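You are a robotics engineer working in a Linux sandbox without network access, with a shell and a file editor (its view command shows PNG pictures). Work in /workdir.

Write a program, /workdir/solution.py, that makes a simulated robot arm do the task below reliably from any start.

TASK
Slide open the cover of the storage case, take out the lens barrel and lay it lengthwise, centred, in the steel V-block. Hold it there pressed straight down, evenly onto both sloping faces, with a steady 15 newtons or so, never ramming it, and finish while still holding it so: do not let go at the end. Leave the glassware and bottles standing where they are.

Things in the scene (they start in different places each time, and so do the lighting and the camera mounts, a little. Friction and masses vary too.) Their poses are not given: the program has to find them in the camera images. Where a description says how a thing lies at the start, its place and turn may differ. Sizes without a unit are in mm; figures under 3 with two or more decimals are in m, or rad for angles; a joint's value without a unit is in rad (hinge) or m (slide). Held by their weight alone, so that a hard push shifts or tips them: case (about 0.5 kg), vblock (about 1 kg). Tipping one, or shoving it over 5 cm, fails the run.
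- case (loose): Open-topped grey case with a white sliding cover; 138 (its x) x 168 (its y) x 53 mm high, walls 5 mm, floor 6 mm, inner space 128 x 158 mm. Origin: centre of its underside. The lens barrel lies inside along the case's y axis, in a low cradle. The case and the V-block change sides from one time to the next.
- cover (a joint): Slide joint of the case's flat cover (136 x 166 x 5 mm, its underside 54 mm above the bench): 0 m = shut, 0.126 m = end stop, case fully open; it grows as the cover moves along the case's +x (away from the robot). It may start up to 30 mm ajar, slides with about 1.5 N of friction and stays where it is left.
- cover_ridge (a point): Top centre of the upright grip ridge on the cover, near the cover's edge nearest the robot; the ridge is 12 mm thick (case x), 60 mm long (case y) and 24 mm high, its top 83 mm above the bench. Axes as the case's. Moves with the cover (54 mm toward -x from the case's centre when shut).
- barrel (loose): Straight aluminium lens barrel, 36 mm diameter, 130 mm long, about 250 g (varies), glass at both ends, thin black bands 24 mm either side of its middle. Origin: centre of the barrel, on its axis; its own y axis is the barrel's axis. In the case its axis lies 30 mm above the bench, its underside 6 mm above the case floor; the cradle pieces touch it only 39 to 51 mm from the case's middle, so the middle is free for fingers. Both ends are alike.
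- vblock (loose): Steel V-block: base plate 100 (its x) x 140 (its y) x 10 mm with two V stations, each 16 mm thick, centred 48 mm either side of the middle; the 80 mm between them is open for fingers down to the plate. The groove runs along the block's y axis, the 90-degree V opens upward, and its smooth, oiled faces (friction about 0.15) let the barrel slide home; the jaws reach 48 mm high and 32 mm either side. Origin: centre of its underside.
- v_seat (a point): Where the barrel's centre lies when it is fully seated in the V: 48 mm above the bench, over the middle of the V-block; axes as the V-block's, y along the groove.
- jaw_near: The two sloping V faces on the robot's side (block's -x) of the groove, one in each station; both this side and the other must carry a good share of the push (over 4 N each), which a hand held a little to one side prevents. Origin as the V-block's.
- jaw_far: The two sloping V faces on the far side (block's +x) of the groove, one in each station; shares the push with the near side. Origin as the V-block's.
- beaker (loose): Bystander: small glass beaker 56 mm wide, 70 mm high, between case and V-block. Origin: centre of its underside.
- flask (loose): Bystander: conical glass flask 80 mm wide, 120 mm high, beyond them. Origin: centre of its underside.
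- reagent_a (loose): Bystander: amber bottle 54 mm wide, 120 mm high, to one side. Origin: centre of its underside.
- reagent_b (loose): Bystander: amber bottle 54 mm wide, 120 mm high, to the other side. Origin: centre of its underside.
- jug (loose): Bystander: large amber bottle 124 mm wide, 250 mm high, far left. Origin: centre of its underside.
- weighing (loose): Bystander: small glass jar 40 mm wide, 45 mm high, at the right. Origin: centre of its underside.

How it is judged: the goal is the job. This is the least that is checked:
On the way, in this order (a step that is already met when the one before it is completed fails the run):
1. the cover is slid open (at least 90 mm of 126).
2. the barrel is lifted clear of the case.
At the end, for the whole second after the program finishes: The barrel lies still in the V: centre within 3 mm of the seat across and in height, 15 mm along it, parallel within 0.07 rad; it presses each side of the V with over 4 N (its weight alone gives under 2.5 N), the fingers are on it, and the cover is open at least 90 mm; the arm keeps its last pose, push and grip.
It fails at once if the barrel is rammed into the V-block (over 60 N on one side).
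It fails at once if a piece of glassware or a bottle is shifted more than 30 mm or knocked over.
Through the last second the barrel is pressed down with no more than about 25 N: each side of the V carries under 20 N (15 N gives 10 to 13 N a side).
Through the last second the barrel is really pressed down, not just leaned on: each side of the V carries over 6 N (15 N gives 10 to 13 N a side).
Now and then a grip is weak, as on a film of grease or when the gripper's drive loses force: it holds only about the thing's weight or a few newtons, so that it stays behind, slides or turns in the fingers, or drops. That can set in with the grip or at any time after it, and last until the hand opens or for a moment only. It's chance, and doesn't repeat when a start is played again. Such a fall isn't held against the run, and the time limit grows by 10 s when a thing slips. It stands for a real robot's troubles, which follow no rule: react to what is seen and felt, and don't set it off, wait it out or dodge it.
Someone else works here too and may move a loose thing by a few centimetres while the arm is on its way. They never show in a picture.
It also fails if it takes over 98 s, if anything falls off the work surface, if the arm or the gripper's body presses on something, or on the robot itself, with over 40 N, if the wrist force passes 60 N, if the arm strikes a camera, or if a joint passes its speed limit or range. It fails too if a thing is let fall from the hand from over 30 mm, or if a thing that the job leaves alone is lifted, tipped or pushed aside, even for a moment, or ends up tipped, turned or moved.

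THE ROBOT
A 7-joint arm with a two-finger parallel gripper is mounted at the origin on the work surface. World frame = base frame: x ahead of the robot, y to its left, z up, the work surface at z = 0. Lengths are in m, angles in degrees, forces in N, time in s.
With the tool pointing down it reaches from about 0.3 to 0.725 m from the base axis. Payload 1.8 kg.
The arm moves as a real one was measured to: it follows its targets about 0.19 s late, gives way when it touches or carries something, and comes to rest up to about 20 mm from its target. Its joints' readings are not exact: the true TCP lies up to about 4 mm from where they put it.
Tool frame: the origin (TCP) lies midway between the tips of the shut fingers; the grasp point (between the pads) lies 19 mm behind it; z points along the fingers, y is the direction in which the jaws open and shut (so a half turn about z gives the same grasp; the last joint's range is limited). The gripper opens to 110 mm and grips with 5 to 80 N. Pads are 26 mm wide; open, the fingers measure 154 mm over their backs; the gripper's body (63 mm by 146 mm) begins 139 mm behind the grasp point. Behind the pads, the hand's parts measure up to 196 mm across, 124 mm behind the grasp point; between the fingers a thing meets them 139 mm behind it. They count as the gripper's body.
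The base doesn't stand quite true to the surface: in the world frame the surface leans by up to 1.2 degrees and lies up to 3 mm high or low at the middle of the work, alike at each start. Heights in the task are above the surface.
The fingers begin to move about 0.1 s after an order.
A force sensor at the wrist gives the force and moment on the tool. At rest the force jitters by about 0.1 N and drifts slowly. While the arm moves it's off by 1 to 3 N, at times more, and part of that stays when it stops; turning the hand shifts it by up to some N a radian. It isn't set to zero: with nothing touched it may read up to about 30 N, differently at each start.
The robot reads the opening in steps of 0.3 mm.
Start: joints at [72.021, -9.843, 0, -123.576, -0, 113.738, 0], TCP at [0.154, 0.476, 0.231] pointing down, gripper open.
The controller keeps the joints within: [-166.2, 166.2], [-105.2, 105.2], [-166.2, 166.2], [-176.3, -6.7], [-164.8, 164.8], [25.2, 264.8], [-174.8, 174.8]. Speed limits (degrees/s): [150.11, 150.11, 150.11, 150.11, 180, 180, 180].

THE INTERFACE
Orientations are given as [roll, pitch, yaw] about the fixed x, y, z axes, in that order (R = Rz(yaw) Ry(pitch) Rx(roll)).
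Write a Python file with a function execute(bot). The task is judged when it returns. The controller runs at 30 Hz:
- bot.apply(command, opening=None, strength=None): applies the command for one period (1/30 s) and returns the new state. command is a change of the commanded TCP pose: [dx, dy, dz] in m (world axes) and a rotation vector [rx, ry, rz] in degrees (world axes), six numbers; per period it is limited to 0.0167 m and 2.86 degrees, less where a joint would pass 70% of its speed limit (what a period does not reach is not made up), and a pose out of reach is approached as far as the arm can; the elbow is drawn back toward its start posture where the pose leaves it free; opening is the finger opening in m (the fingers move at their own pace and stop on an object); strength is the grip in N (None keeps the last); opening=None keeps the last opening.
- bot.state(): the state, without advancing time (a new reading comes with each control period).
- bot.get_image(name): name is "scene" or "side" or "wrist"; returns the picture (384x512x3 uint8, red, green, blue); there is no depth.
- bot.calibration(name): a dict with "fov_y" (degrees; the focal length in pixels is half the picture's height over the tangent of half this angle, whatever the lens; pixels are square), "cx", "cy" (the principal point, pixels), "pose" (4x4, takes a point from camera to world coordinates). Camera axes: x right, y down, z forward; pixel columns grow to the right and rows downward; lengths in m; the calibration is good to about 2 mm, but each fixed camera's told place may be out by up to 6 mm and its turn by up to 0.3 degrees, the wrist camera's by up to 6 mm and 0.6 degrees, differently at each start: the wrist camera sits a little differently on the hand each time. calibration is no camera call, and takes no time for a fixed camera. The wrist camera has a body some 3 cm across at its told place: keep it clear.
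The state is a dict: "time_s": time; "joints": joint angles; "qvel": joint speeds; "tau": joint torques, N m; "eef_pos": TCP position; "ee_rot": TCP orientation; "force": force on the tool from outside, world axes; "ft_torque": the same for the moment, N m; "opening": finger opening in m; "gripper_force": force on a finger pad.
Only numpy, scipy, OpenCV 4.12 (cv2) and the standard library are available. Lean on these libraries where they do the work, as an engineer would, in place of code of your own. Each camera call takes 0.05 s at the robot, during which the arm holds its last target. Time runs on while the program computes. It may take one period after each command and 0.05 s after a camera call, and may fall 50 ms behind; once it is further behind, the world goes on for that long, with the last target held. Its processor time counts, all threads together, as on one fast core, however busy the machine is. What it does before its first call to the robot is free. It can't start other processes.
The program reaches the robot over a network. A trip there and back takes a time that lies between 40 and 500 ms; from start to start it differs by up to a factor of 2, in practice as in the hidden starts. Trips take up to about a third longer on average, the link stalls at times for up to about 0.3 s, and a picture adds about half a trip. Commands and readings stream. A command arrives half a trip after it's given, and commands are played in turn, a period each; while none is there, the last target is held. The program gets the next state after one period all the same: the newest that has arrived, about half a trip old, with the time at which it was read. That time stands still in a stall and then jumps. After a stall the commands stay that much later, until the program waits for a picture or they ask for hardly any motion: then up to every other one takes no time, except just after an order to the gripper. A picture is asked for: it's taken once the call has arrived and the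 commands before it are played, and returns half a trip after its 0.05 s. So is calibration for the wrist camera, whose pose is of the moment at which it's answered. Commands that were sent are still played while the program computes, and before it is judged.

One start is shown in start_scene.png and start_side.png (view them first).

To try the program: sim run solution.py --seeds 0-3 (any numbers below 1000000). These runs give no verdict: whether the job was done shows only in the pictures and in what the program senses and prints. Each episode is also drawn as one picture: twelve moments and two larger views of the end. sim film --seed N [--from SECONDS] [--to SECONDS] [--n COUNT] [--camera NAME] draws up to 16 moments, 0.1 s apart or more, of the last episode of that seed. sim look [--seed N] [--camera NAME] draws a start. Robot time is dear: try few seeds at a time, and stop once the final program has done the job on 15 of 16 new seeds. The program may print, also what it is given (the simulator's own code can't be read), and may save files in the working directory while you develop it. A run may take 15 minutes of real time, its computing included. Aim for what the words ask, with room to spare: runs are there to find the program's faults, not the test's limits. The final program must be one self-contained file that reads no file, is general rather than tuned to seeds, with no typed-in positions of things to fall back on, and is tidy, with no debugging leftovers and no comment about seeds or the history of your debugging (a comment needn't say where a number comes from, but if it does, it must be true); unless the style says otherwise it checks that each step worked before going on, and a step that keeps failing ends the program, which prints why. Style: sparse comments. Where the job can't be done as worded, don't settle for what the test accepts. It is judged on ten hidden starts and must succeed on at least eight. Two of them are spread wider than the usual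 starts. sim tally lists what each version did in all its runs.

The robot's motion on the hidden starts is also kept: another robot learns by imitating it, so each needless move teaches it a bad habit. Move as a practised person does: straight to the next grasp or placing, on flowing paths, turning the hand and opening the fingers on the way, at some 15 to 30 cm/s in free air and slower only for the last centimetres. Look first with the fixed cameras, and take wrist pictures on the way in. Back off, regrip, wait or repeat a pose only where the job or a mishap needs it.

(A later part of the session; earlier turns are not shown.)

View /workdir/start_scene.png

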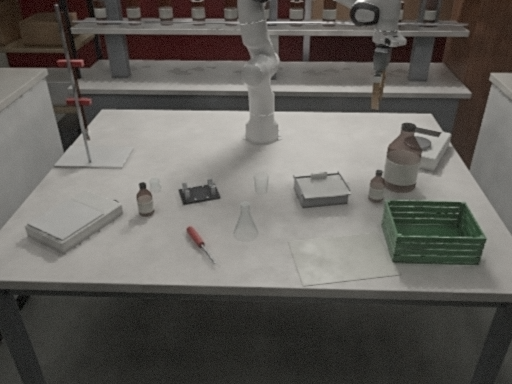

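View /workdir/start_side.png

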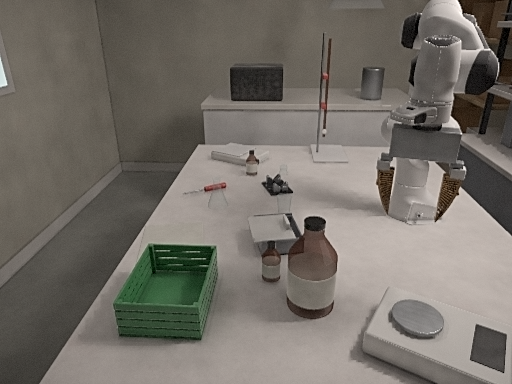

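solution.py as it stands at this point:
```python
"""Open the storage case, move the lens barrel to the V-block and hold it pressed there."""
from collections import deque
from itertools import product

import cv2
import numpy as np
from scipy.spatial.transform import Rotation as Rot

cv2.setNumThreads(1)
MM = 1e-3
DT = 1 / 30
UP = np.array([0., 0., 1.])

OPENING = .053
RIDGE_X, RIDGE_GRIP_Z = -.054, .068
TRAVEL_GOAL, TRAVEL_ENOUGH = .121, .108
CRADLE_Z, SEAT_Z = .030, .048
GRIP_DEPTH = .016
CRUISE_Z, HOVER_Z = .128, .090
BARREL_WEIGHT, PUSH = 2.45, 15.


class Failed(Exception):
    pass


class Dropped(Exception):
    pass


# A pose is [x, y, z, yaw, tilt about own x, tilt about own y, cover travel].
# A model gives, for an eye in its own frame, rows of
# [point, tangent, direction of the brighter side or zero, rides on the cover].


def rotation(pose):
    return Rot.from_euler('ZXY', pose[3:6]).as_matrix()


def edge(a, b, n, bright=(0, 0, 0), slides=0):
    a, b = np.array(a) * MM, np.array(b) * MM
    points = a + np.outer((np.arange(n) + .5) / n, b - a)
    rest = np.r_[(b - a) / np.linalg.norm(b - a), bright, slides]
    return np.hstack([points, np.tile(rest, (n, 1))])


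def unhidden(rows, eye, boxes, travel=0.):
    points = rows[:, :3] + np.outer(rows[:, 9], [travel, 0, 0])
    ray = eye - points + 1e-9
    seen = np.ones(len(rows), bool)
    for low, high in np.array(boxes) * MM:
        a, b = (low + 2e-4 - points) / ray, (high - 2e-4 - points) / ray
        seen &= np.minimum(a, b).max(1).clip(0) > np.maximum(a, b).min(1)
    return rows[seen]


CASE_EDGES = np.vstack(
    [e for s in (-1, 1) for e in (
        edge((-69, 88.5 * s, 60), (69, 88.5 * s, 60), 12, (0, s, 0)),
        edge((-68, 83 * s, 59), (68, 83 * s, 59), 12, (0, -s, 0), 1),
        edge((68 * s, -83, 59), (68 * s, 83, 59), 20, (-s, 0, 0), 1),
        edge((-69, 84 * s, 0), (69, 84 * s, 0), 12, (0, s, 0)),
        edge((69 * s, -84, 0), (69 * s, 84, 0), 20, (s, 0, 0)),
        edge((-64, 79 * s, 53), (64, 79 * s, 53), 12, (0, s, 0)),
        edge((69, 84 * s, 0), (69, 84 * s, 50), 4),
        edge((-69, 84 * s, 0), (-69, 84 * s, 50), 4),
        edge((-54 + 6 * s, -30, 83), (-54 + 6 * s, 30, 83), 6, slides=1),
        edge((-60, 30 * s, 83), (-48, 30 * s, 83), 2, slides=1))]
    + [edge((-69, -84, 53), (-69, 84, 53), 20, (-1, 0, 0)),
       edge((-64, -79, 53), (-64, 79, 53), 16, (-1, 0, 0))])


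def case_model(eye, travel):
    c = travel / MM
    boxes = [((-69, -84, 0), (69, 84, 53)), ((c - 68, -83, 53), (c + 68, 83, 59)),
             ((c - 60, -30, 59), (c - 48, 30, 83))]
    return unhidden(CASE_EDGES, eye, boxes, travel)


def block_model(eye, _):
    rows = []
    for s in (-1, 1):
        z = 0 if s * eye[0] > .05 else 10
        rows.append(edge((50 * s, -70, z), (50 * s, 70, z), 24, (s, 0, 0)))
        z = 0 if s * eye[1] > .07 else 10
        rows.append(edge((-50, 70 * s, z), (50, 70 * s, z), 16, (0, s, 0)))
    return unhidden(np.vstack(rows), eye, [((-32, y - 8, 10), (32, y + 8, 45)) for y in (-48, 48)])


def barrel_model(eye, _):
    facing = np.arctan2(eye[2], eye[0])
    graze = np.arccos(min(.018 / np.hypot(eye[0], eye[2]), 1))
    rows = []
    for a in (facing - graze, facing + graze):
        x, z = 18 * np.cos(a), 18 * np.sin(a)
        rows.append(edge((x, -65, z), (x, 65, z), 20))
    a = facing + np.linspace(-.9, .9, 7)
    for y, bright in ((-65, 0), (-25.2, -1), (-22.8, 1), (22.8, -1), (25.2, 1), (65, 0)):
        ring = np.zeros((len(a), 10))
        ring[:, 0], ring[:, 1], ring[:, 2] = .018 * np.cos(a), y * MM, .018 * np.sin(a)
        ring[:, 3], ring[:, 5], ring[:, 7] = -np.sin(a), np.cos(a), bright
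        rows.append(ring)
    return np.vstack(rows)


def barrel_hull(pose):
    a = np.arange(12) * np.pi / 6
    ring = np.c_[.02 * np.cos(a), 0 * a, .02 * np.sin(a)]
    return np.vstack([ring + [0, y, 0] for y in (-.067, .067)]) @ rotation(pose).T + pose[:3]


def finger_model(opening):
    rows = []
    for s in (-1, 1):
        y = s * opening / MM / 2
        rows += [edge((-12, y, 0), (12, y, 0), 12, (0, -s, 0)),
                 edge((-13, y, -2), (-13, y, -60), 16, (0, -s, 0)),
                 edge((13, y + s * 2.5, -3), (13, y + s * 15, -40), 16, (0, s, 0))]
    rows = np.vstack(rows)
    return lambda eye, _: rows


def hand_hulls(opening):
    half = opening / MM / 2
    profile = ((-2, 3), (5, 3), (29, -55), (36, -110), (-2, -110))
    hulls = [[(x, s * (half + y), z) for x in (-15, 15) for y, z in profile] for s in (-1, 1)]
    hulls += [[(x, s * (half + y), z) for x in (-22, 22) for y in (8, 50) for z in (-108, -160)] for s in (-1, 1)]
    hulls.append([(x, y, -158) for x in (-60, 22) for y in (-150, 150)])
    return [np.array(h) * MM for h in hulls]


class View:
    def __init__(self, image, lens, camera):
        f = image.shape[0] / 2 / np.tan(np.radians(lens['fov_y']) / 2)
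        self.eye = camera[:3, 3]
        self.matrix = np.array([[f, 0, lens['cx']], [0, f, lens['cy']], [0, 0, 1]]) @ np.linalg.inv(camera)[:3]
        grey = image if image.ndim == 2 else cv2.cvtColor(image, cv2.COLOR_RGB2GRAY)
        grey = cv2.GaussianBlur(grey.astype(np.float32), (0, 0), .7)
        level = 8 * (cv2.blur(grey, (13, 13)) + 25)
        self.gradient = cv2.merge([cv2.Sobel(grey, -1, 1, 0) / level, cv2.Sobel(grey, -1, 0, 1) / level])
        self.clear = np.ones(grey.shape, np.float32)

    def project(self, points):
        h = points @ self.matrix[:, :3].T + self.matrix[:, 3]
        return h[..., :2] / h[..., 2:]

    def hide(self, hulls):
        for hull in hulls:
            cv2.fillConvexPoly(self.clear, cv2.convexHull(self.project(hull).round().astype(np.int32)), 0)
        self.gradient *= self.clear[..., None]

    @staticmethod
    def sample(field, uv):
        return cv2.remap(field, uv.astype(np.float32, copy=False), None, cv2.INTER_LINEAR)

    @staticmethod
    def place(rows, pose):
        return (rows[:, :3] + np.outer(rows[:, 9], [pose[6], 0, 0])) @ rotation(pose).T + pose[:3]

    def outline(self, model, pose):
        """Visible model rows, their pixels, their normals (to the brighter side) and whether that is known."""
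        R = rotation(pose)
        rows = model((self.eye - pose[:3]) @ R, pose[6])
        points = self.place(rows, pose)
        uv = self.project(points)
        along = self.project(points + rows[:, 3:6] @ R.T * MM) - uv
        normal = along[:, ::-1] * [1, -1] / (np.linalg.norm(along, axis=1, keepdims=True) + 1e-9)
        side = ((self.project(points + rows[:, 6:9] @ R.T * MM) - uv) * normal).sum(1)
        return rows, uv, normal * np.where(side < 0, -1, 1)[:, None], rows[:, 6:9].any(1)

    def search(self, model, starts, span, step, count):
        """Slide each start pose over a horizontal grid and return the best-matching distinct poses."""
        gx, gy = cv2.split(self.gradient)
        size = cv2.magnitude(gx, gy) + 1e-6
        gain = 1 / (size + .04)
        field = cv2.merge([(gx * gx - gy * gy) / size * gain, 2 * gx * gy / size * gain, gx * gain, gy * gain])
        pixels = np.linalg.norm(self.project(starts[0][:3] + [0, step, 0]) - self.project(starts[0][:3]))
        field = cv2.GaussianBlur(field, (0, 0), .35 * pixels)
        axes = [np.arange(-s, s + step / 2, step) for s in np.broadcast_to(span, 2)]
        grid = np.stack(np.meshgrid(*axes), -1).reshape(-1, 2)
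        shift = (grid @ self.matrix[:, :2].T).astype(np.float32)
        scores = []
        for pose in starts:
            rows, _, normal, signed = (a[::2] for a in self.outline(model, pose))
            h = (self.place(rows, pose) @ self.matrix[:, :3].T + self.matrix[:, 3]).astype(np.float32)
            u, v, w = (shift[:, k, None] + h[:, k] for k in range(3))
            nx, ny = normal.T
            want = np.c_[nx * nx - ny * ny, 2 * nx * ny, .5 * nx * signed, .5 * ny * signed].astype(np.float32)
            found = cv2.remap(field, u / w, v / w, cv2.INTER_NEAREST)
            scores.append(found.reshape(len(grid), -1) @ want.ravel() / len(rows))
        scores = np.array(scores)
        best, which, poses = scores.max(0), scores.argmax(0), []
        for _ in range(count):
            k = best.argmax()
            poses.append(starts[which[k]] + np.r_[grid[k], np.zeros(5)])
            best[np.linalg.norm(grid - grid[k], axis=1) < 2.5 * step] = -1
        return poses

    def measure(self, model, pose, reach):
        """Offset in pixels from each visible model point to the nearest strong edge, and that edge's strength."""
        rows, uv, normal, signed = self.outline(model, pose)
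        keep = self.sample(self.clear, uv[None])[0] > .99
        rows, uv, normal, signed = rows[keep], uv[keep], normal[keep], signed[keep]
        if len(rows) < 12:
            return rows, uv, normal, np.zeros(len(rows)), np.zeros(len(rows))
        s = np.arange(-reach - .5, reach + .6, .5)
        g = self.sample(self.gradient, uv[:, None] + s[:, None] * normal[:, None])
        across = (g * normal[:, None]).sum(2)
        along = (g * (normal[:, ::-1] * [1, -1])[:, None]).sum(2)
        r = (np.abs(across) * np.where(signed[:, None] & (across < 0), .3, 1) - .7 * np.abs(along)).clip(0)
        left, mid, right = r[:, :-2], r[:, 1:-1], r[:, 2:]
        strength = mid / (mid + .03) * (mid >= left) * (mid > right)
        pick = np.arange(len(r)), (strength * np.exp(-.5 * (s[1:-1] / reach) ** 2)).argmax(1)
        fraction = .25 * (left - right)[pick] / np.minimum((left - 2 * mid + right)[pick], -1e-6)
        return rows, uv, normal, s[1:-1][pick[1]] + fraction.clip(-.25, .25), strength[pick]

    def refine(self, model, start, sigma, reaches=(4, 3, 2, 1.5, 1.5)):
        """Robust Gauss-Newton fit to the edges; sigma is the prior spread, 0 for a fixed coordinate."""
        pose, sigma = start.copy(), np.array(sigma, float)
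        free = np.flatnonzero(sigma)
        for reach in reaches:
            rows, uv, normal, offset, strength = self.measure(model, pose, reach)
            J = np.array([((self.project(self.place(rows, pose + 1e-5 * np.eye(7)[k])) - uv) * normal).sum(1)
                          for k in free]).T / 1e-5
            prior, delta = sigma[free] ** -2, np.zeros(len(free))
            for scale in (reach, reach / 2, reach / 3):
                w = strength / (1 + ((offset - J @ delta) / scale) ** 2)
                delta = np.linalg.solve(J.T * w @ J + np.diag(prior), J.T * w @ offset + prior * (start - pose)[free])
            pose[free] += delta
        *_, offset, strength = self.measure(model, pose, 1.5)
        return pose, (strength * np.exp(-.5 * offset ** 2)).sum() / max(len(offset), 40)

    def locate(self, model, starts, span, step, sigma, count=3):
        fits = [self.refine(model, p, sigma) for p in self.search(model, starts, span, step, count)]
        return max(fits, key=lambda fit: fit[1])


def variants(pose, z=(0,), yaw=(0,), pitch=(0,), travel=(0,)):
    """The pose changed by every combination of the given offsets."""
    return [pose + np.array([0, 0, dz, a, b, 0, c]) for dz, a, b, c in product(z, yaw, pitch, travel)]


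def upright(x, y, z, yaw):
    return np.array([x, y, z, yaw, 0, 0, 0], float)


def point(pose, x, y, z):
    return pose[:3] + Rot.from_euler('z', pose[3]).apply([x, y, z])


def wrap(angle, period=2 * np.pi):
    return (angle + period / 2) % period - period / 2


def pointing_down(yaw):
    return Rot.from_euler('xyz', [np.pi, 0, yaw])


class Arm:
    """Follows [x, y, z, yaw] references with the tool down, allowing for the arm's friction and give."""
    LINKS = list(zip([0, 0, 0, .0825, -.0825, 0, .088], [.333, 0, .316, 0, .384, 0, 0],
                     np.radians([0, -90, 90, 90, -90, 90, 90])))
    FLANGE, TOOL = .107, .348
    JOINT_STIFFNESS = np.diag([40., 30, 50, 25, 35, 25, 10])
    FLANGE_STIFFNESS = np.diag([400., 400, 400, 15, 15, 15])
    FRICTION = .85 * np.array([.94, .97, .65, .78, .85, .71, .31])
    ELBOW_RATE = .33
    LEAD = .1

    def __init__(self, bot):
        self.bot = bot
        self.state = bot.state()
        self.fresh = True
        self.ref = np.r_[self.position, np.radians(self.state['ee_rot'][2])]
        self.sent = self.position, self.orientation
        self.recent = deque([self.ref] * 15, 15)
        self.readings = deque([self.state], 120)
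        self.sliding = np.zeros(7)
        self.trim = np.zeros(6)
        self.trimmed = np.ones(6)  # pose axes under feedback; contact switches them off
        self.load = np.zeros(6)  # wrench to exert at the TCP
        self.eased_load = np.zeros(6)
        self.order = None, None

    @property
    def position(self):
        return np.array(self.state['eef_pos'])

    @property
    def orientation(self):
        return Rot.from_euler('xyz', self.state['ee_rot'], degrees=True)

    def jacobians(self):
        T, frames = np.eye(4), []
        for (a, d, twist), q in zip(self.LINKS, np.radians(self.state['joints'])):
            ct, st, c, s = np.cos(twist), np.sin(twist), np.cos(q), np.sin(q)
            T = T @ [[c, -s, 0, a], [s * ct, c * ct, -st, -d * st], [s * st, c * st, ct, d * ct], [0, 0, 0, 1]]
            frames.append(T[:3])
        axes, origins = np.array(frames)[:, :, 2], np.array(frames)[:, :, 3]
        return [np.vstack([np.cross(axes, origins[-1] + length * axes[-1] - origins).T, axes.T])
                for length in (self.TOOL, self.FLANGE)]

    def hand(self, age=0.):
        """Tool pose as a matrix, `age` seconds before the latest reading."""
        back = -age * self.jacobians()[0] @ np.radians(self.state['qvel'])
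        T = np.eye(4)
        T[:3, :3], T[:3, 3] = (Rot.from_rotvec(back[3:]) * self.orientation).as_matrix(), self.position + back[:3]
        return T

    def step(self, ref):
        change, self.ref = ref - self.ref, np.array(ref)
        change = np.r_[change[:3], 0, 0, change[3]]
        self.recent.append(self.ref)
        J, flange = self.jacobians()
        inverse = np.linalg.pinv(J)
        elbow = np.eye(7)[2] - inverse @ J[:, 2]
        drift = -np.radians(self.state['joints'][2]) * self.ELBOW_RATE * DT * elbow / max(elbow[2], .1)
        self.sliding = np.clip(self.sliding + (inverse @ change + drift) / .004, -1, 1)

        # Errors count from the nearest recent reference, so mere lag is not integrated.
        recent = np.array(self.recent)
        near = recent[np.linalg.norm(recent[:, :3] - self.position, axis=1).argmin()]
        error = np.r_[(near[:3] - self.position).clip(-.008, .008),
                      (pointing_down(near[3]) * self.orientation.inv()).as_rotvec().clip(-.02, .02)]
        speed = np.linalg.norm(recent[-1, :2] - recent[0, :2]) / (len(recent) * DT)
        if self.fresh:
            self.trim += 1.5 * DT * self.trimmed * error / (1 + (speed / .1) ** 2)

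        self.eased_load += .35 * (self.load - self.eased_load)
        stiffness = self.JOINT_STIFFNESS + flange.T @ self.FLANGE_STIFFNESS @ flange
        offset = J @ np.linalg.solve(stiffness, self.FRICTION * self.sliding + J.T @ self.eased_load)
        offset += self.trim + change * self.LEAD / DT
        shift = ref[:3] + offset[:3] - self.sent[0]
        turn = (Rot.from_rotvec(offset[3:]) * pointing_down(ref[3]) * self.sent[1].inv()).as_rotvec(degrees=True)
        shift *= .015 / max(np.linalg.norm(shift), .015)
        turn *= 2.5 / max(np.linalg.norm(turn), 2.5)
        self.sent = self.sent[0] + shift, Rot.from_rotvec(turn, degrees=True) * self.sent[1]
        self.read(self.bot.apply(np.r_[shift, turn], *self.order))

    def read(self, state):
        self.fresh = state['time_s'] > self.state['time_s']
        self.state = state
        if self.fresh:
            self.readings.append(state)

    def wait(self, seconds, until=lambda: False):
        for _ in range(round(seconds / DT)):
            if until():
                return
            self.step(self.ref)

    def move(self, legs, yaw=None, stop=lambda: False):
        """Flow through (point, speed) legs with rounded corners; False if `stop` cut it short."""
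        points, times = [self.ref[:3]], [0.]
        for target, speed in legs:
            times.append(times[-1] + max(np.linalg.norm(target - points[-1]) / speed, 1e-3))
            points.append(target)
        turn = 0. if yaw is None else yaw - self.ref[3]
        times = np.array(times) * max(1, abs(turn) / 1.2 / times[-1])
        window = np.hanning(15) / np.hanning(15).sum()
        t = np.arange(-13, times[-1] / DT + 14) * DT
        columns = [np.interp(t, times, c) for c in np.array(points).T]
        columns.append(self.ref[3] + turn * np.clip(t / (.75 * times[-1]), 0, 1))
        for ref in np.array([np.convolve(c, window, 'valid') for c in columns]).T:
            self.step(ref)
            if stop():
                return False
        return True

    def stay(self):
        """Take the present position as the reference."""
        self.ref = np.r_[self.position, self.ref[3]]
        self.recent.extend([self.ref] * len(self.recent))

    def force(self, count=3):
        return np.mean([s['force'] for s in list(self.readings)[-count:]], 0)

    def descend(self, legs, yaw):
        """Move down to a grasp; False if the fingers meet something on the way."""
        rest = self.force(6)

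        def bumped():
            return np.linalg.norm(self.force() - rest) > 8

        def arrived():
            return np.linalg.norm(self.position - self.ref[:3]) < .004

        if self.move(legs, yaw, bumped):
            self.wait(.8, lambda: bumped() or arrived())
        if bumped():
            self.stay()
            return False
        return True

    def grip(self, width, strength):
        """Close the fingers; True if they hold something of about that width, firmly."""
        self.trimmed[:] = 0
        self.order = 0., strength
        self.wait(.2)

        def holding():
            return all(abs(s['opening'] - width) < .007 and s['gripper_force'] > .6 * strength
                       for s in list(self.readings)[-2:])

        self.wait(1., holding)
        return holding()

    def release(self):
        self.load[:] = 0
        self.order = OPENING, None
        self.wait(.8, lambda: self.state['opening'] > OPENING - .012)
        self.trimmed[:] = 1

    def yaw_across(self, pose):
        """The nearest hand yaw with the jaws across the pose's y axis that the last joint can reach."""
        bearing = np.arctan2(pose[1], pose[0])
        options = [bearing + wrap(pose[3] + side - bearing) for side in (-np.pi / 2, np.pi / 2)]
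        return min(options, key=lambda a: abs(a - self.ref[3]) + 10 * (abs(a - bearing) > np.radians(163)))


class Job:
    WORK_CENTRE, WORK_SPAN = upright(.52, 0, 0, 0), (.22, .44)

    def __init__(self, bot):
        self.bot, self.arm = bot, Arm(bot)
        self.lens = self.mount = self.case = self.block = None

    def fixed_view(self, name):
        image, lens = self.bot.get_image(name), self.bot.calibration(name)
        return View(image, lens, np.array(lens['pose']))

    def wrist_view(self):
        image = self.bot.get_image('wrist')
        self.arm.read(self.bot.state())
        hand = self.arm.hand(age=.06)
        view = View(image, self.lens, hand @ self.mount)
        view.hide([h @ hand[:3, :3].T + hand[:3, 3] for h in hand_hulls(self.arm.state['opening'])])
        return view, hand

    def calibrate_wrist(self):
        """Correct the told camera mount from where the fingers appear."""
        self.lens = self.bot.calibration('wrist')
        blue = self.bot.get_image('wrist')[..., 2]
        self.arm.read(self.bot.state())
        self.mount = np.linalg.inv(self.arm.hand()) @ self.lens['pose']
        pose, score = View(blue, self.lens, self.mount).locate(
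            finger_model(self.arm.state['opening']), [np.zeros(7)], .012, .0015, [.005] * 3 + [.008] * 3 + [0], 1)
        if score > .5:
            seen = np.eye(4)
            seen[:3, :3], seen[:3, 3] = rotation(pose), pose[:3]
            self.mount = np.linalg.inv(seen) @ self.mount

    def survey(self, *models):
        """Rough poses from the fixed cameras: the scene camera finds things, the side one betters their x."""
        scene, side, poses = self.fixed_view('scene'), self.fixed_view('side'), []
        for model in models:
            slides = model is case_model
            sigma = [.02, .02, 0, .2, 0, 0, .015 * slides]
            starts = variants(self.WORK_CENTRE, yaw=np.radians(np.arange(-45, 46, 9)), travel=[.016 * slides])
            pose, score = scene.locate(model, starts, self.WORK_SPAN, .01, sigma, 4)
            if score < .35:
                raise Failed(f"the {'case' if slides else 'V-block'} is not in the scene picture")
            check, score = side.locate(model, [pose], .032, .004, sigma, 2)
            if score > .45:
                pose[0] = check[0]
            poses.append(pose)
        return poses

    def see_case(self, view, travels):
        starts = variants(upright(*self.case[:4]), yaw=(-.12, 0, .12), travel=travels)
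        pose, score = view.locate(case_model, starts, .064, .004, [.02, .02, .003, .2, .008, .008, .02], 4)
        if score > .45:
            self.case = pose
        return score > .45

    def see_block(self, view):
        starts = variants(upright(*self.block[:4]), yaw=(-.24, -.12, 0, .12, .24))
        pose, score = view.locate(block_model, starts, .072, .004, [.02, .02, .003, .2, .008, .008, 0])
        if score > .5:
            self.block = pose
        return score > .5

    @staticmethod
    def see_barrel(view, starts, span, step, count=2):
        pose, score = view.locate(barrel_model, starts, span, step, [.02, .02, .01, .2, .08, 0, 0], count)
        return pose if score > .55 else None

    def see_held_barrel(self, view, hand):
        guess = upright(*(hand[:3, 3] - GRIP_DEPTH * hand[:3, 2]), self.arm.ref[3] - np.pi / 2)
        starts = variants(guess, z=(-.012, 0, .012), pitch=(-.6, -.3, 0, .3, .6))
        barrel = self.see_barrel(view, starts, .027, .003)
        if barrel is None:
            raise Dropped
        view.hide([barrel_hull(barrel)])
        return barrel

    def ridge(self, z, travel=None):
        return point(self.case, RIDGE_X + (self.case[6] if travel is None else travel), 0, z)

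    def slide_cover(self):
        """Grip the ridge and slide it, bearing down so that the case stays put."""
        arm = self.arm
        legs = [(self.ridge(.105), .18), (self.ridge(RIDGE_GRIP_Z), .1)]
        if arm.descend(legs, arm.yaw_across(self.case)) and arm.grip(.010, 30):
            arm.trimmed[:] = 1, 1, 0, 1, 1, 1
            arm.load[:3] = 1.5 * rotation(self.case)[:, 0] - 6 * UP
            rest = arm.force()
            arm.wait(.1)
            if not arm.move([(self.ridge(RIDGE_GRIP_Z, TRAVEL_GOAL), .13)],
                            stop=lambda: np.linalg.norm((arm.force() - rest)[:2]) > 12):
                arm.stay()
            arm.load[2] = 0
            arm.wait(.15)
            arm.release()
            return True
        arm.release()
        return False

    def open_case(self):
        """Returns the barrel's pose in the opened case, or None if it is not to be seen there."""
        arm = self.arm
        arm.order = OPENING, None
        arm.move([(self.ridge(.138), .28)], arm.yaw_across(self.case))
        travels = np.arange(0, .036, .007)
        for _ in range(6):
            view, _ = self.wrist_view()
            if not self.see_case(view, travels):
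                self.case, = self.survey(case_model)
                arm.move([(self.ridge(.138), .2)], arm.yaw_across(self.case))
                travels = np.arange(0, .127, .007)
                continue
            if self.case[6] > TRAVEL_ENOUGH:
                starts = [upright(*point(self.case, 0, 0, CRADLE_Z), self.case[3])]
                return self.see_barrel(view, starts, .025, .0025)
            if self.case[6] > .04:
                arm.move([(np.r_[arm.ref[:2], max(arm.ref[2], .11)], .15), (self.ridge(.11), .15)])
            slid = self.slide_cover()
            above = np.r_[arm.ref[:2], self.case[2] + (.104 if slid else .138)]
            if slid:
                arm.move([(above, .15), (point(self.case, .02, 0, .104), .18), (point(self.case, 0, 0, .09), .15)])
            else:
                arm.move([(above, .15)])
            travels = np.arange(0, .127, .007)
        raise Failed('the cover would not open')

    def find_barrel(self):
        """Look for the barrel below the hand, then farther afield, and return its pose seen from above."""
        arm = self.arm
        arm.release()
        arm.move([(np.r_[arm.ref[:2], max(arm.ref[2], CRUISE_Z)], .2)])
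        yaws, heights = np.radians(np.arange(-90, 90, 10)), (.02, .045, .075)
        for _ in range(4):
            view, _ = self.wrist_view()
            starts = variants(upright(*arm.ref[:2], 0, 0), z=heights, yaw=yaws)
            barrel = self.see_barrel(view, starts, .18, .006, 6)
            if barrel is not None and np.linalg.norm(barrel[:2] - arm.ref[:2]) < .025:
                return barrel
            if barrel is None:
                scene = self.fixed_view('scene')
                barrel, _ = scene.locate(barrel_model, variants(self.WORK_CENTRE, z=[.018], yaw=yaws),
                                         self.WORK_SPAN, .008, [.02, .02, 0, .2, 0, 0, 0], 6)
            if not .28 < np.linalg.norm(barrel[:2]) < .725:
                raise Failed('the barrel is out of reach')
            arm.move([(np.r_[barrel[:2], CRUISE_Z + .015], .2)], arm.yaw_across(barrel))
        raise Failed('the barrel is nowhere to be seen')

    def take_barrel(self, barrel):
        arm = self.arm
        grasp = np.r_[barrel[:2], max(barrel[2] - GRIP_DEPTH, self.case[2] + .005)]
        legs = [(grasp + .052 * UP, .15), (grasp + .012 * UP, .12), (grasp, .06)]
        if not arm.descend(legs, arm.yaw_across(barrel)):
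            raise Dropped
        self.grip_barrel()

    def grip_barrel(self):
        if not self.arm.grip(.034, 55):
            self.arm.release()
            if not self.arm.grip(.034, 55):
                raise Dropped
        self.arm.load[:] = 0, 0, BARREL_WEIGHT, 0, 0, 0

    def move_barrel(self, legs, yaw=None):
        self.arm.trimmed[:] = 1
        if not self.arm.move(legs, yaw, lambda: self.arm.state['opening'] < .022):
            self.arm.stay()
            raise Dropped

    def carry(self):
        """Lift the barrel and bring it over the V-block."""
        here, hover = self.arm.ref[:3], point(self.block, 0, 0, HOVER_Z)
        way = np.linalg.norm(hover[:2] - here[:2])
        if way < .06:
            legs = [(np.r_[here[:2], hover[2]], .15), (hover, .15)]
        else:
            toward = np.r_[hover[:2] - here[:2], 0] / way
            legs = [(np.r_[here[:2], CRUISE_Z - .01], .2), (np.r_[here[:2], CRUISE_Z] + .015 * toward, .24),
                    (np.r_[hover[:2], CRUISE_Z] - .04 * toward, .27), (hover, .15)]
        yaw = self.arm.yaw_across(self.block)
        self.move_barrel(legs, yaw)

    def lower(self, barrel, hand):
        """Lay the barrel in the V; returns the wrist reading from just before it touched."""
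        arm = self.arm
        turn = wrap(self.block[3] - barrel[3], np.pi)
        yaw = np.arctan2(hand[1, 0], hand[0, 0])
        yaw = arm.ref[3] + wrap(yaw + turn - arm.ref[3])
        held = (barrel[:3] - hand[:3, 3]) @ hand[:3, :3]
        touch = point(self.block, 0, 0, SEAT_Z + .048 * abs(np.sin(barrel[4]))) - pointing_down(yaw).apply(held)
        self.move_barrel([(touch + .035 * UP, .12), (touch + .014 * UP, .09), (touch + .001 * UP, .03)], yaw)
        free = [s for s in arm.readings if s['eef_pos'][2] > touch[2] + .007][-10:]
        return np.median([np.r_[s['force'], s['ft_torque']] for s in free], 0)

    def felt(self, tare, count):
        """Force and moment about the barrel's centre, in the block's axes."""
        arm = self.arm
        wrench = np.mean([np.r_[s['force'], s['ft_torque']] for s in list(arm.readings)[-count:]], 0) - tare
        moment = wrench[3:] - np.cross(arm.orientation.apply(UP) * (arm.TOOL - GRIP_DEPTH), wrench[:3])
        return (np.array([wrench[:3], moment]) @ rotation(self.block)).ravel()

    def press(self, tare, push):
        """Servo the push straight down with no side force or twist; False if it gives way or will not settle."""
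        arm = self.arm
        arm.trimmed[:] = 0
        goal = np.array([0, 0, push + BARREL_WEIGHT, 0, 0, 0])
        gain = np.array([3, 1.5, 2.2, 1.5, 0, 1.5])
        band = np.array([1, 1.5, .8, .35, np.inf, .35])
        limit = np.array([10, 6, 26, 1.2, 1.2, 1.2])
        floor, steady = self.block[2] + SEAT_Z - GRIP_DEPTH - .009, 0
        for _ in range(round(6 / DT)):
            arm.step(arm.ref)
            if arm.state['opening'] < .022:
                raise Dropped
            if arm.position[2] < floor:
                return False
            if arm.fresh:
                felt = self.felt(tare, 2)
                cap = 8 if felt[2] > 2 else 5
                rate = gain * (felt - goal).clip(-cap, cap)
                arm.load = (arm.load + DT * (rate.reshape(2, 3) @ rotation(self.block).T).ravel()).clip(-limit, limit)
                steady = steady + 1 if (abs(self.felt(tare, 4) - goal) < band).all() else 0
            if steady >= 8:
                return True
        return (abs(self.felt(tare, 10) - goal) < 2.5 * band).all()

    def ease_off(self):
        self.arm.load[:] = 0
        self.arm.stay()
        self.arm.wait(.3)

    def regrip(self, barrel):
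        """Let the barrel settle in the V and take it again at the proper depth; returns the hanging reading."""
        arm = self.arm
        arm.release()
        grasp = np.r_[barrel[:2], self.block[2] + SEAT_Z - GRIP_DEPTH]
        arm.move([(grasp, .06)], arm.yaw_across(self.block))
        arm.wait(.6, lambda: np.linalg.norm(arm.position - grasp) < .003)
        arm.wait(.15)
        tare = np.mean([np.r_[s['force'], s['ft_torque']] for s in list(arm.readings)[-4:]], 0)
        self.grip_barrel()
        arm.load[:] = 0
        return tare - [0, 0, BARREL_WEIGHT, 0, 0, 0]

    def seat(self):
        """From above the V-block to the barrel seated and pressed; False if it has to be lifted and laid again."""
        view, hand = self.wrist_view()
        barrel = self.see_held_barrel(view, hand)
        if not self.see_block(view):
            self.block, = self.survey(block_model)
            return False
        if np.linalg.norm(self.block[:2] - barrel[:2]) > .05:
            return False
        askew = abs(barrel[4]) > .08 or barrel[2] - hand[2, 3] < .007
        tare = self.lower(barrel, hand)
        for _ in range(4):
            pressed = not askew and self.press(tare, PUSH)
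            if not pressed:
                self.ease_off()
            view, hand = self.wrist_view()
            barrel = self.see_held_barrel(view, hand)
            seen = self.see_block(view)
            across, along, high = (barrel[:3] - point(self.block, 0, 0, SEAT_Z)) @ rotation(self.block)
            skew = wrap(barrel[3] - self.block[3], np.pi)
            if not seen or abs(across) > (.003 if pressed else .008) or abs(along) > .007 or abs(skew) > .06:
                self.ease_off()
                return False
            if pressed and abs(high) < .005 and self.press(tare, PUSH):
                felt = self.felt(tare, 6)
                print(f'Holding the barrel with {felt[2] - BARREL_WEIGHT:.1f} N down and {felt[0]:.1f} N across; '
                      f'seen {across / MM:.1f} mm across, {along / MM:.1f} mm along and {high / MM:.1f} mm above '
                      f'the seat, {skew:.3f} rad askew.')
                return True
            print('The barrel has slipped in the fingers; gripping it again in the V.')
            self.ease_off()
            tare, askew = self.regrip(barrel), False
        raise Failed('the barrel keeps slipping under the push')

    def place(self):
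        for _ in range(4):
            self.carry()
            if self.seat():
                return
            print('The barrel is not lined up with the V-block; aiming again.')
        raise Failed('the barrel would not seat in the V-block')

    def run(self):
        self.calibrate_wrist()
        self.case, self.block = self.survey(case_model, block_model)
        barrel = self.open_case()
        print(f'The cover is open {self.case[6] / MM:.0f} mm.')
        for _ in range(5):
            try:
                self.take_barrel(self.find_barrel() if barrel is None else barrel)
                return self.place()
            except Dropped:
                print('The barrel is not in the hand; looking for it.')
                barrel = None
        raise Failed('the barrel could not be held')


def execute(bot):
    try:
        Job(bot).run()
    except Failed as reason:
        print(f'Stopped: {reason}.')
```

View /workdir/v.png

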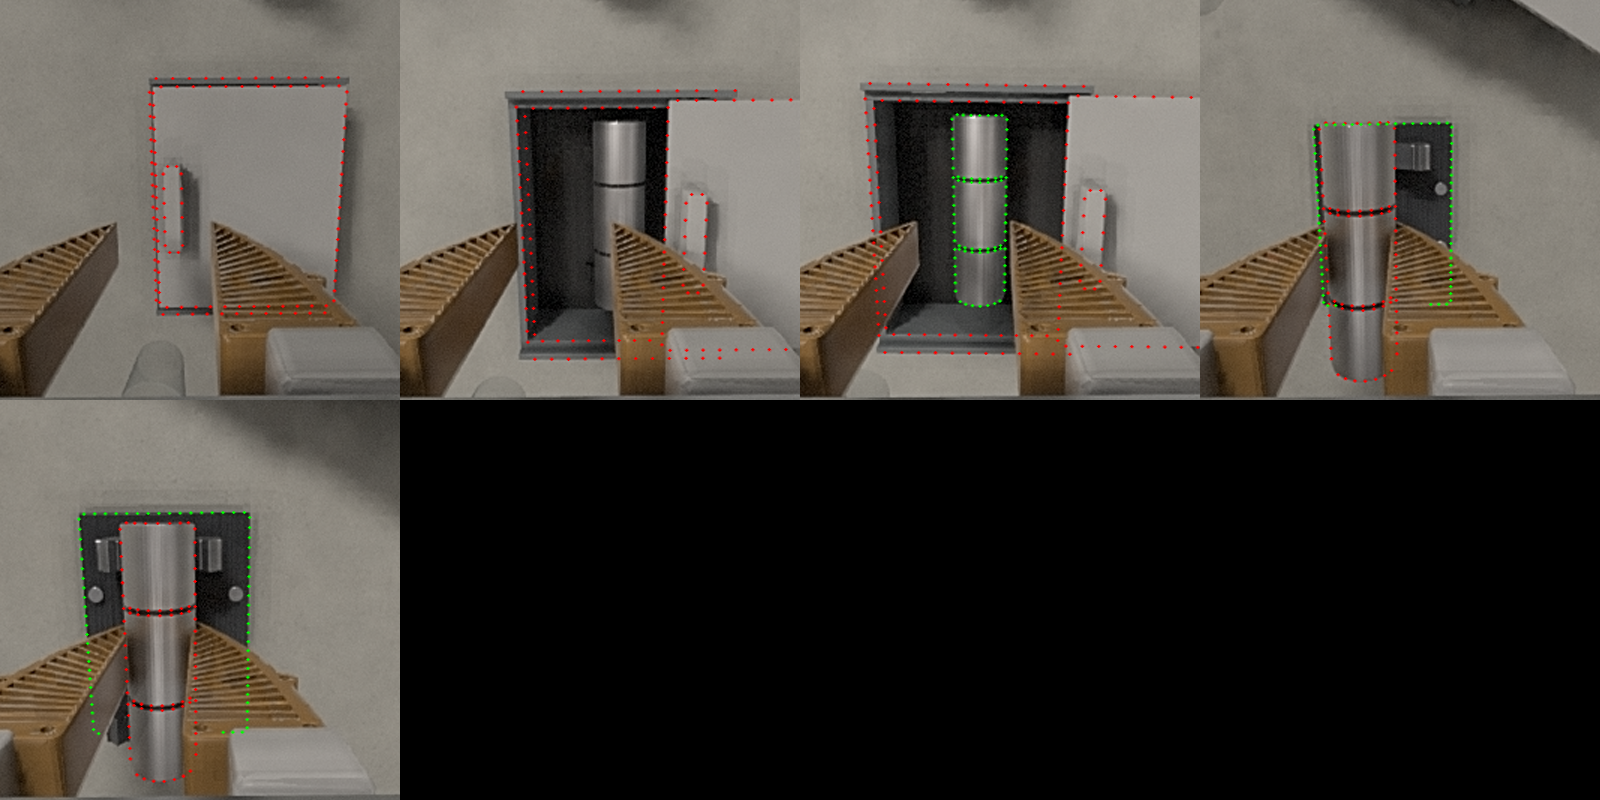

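```bash
cd /workdir; python3 - <<'E'
s=open('solution.py').read()
def rep(a,b):
    global s
    assert s.count(a)==1,(a,s.count(a))
    s=s.replace(a,b)
rep("FRICTION = .85 *","FRICTION = .7 *")
rep("LEAD = .1\n","LEAD = .06\n")
rep("BARREL_WEIGHT, PUSH = 2.45, 15.","BARREL_WEIGHT, PUSH, COVER_PUSH = 2.45, 15., 9.")
rep("""    def move(self, legs, yaw=None, stop=lambda: False):
        \"\"\"Flow through (point, speed) legs with rounded corners; False if `stop` cut it short.\"\"\"
""","""    def move(self, legs, yaw=None, stop=lambda: False, turn_after=0):
        \"\"\"Flow through (point, speed) legs with rounded corners; False if `stop` cut it short.\"\"\"
""")
rep("""        times = np.array(times) * max(1, abs(turn) / 1.2 / times[-1])
""","""        times, begin = np.array(times), times[turn_after]
        times[turn_after:] = begin + (times[turn_after:] - begin) * max(1, abs(turn) / .9 / (times[-1] - begin))
""")
rep("np.clip(t / (.75 * times[-1]), 0, 1))","np.clip((t - begin) / (.75 * (times[-1] - begin)), 0, 1))")
rep("""        self.recent.extend([self.ref] * len(self.recent))
""","""        self.recent.extend([self.ref] * len(self.recent))
        self.sliding[:] = 0
""")
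rep("""    def force(self, count=3):
        return np.mean([s['force'] for s in list(self.readings)[-count:]], 0)
""","""    def wrench(self, count):
        return np.mean([np.r_[s['force'], s['ft_torque']] for s in list(self.readings)[-count:]], 0)

    def force(self, count=3):
        return self.wrench(count)[:3]
""")
a=s.index("        if arm.descend(legs, arm.yaw_across(self.case)) and");b=s.index("    def open_case")
s=s[:a]+'''        if not (arm.descend(legs, arm.yaw_across(self.case)) and arm.grip(.010, 40)):
            arm.release()
            return False
        rest = arm.force(8)
        arm.stay()
        goal = np.r_[self.ridge(0, TRAVEL_GOAL)[:2], arm.ref[2]]
        arm.load[2] = -COVER_PUSH
        arm.wait(.4, lambda: arm.force(1)[2] - rest[2] > 1.5)
        arm.load[:2] = 1.5 * rotation(self.case)[:2, 0]
        arm.trimmed[:] = 1, 1, 0, 1, 1, 1

        def bear_down_unless_jammed():
            felt = arm.force() - rest
            arm.load[2] = np.clip(arm.load[2] + 1.5 * DT * (felt[2] - COVER_PUSH), -1.5 * COVER_PUSH, -3)
            return np.linalg.norm(felt[:2]) > 12

        if not arm.move([(goal, .11)], stop=bear_down_unless_jammed):
            arm.stay()
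        arm.load[2] = 0
        arm.wait(.2)
        arm.release()
        return True

'''+s[b:]
rep("""        pose, score = view.locate(case_model, starts, .064, .004, [.02, .02, .003, .2, .008, .008, .02], 4)
""","""        sigma = [.02, .02, .003, .2, .008, .008, .02]
        fits = [view.locate(case_model, starts, .064, .004, sigma)]
        # The two rims of the near wall are easily taken for each other.
        wall = np.r_[.005 * rotation(fits[0][0])[:, 0], 0, 0, 0, -.005]
        fits += [view.refine(case_model, fits[0][0] + s * wall, sigma, (2, 1.5, 1.5)) for s in (-1, 1)]
        pose, score = max(fits, key=lambda fit: fit[1])
""")
rep("(50 * s, 70, z), 24,","(50 * s, 70, z), 36,");rep("(50, 70 * s, z), 16,","(50, 70 * s, z), 24,")
rep("""    def move_barrel(self, legs, yaw=None):""","""    def move_barrel(self, legs, yaw, turn_after=0):""")
rep("self.arm.state['opening'] < .022):","self.arm.state['opening'] < .022, turn_after):")
rep("""        yaw = self.arm.yaw_across(self.block)
        self.move_barrel(legs, yaw)
""","""        self.move_barrel(legs, self.arm.yaw_across(self.block), turn_after=1)
""")
rep("""        wrench = np.mean([np.r_[s['force'], s['ft_torque']] for s in list(arm.readings)[-count:]], 0) - tare
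""","""        wrench = arm.wrench(count) - tare
""")
rep("tare = np.mean([np.r_[s['force'], s['ft_torque']] for s in list(arm.readings)[-4:]], 0)","tare = arm.wrench(4)")
a=s.index("    def press(");b=s.index("    def ease_off")
s=s[:a]+'''    def press(self, tare):
        """Servo the push straight down with no side force or twist; False if it gives way or will not settle."""
        arm = self.arm
        goal = np.array([0, 0, PUSH + BARREL_WEIGHT, 0, 0, 0])
        gain = np.array([2, 1, 1.3, 1, 0, 1])
        band = np.array([1, 1.5, .8, .35, np.inf, .35])
        limit = np.array([10, 6, 25, 1.2, 1.2, 1.2])
        floor = self.block[2] + SEAT_Z - GRIP_DEPTH - .01
        ramp, load, steady = 0, arm.load.copy(), 0
        if arm.trimmed.any() or load[2] > -PUSH / 3:
            ramp = 24
            arm.trimmed[:] = 0
            arm.stay()
        rise = (-PUSH - load[2]) / max(ramp, 1)
        for tick in range(round(6 / DT)):
            arm.step(arm.ref)
            if arm.state['opening'] < .022:
                raise Dropped
            if arm.position[2] < floor:
                return False
            error = (self.felt(tare, 2) - goal).clip(-5, 5)
            if tick < 2 * ramp:  # the force is still on its way: only an excess counts
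                error[2] = max(error[2], 0)
                load[2] += rise * (tick < ramp)
            change = ((gain * error).reshape(2, 3) @ rotation(self.block).T).ravel()
            load = (load + DT * change * arm.fresh).clip(-limit, limit)
            arm.load = (load + .3 * change).clip(-limit, limit)
            steady = steady + arm.fresh if (abs(self.felt(tare, 4) - goal) < band).all() else 0
            if steady >= 8:
                return True
        return (abs(self.felt(tare, 10) - goal) < 2.5 * band).all()

'''+s[b:]
s=s.replace("self.press(tare, PUSH)","self.press(tare)")
open('solution.py','w').write(s)
E
cat solution.py harness.py > test.py; sim run test.py --seeds 0-3
```

```text
seed 0: ran (20.41 s, 0.22 s of it while the program computed)
  peaks (forces smoothed over 0.04 s; joint_speed as a share of its limit): {'wrist_N': 15.37, 'joint_speed': 0.37}
  printed:
    The cover is open 126 mm.
    Holding the barrel with 15.3 N down and -0.4 N across; seen 0.1 mm across, 0.5 mm along and 2.0 mm above the seat, -0.007 rad askew.
    done at 17.9; force change after [ 0.3 -0.1 -0.1]
    log 98455
seed 1: ran (27.5 s, 0.7 s of it while the program computed)
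  peaks (forces smoothed over 0.04 s; joint_speed as a share of its limit): {'wrist_N': 14.52, 'joint_speed': 0.3}
  printed:
    The cover is open 123 mm.
    The barrel is not in the hand; looking for it.
    Holding the barrel with 15.3 N down and -0.7 N across; seen 0.1 mm across, 1.0 mm along and 0.1 mm above the seat, 0.003 rad askew.
    done at 25.1; force change after [ 0.2 -0.   0. ]
    log 992
seed 2: ran (21.98 s, 0.27 s of it while the program computed)
  peaks (forces smoothed over 0.04 s; joint_speed as a share of its limit): {'wrist_N': 15.37, 'joint_speed': 0.21}; upsets: ['vblock was moved 19 mm at 13.4 s']
  printed:
    The cover is open 126 mm.
    Holding the barrel with 14.4 N down and 0.2 N across; seen 0.3 mm across, -2.0 mm along and 0.6 mm above the seat, -0.003 rad askew.
    done at 19.4; force change after [ 0.1 -0.1  0.3]
    log 17668
seed 3: ran (21.39 s, 0.27 s of it while the program computed)
  peaks (forces smoothed over 0.04 s; joint_speed as a share of its limit): {'wrist_N': 15.81, 'joint_speed': 0.34}; upsets: ['vblock was moved 25 mm at 2.2 s']
  printed:
    The cover is open 111 mm.
    Holding the barrel with 15.1 N down and -0.3 N across; seen 0.3 mm across, -5.5 mm along and 3.3 mm above the seat, -0.009 rad askew.
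    done at 18.8; force change after [ 0.4  0.2 -0.1]
    log 16900
seed 0 drawn, picture: /workdir/pics/film_20_0.png
seed 1 drawn, picture: /workdir/pics/film_20_1.png
seed 2 drawn, picture: /workdir/pics/film_20_2.png
seed 3 drawn, picture: /workdir/pics/film_20_3.png
4 run
```

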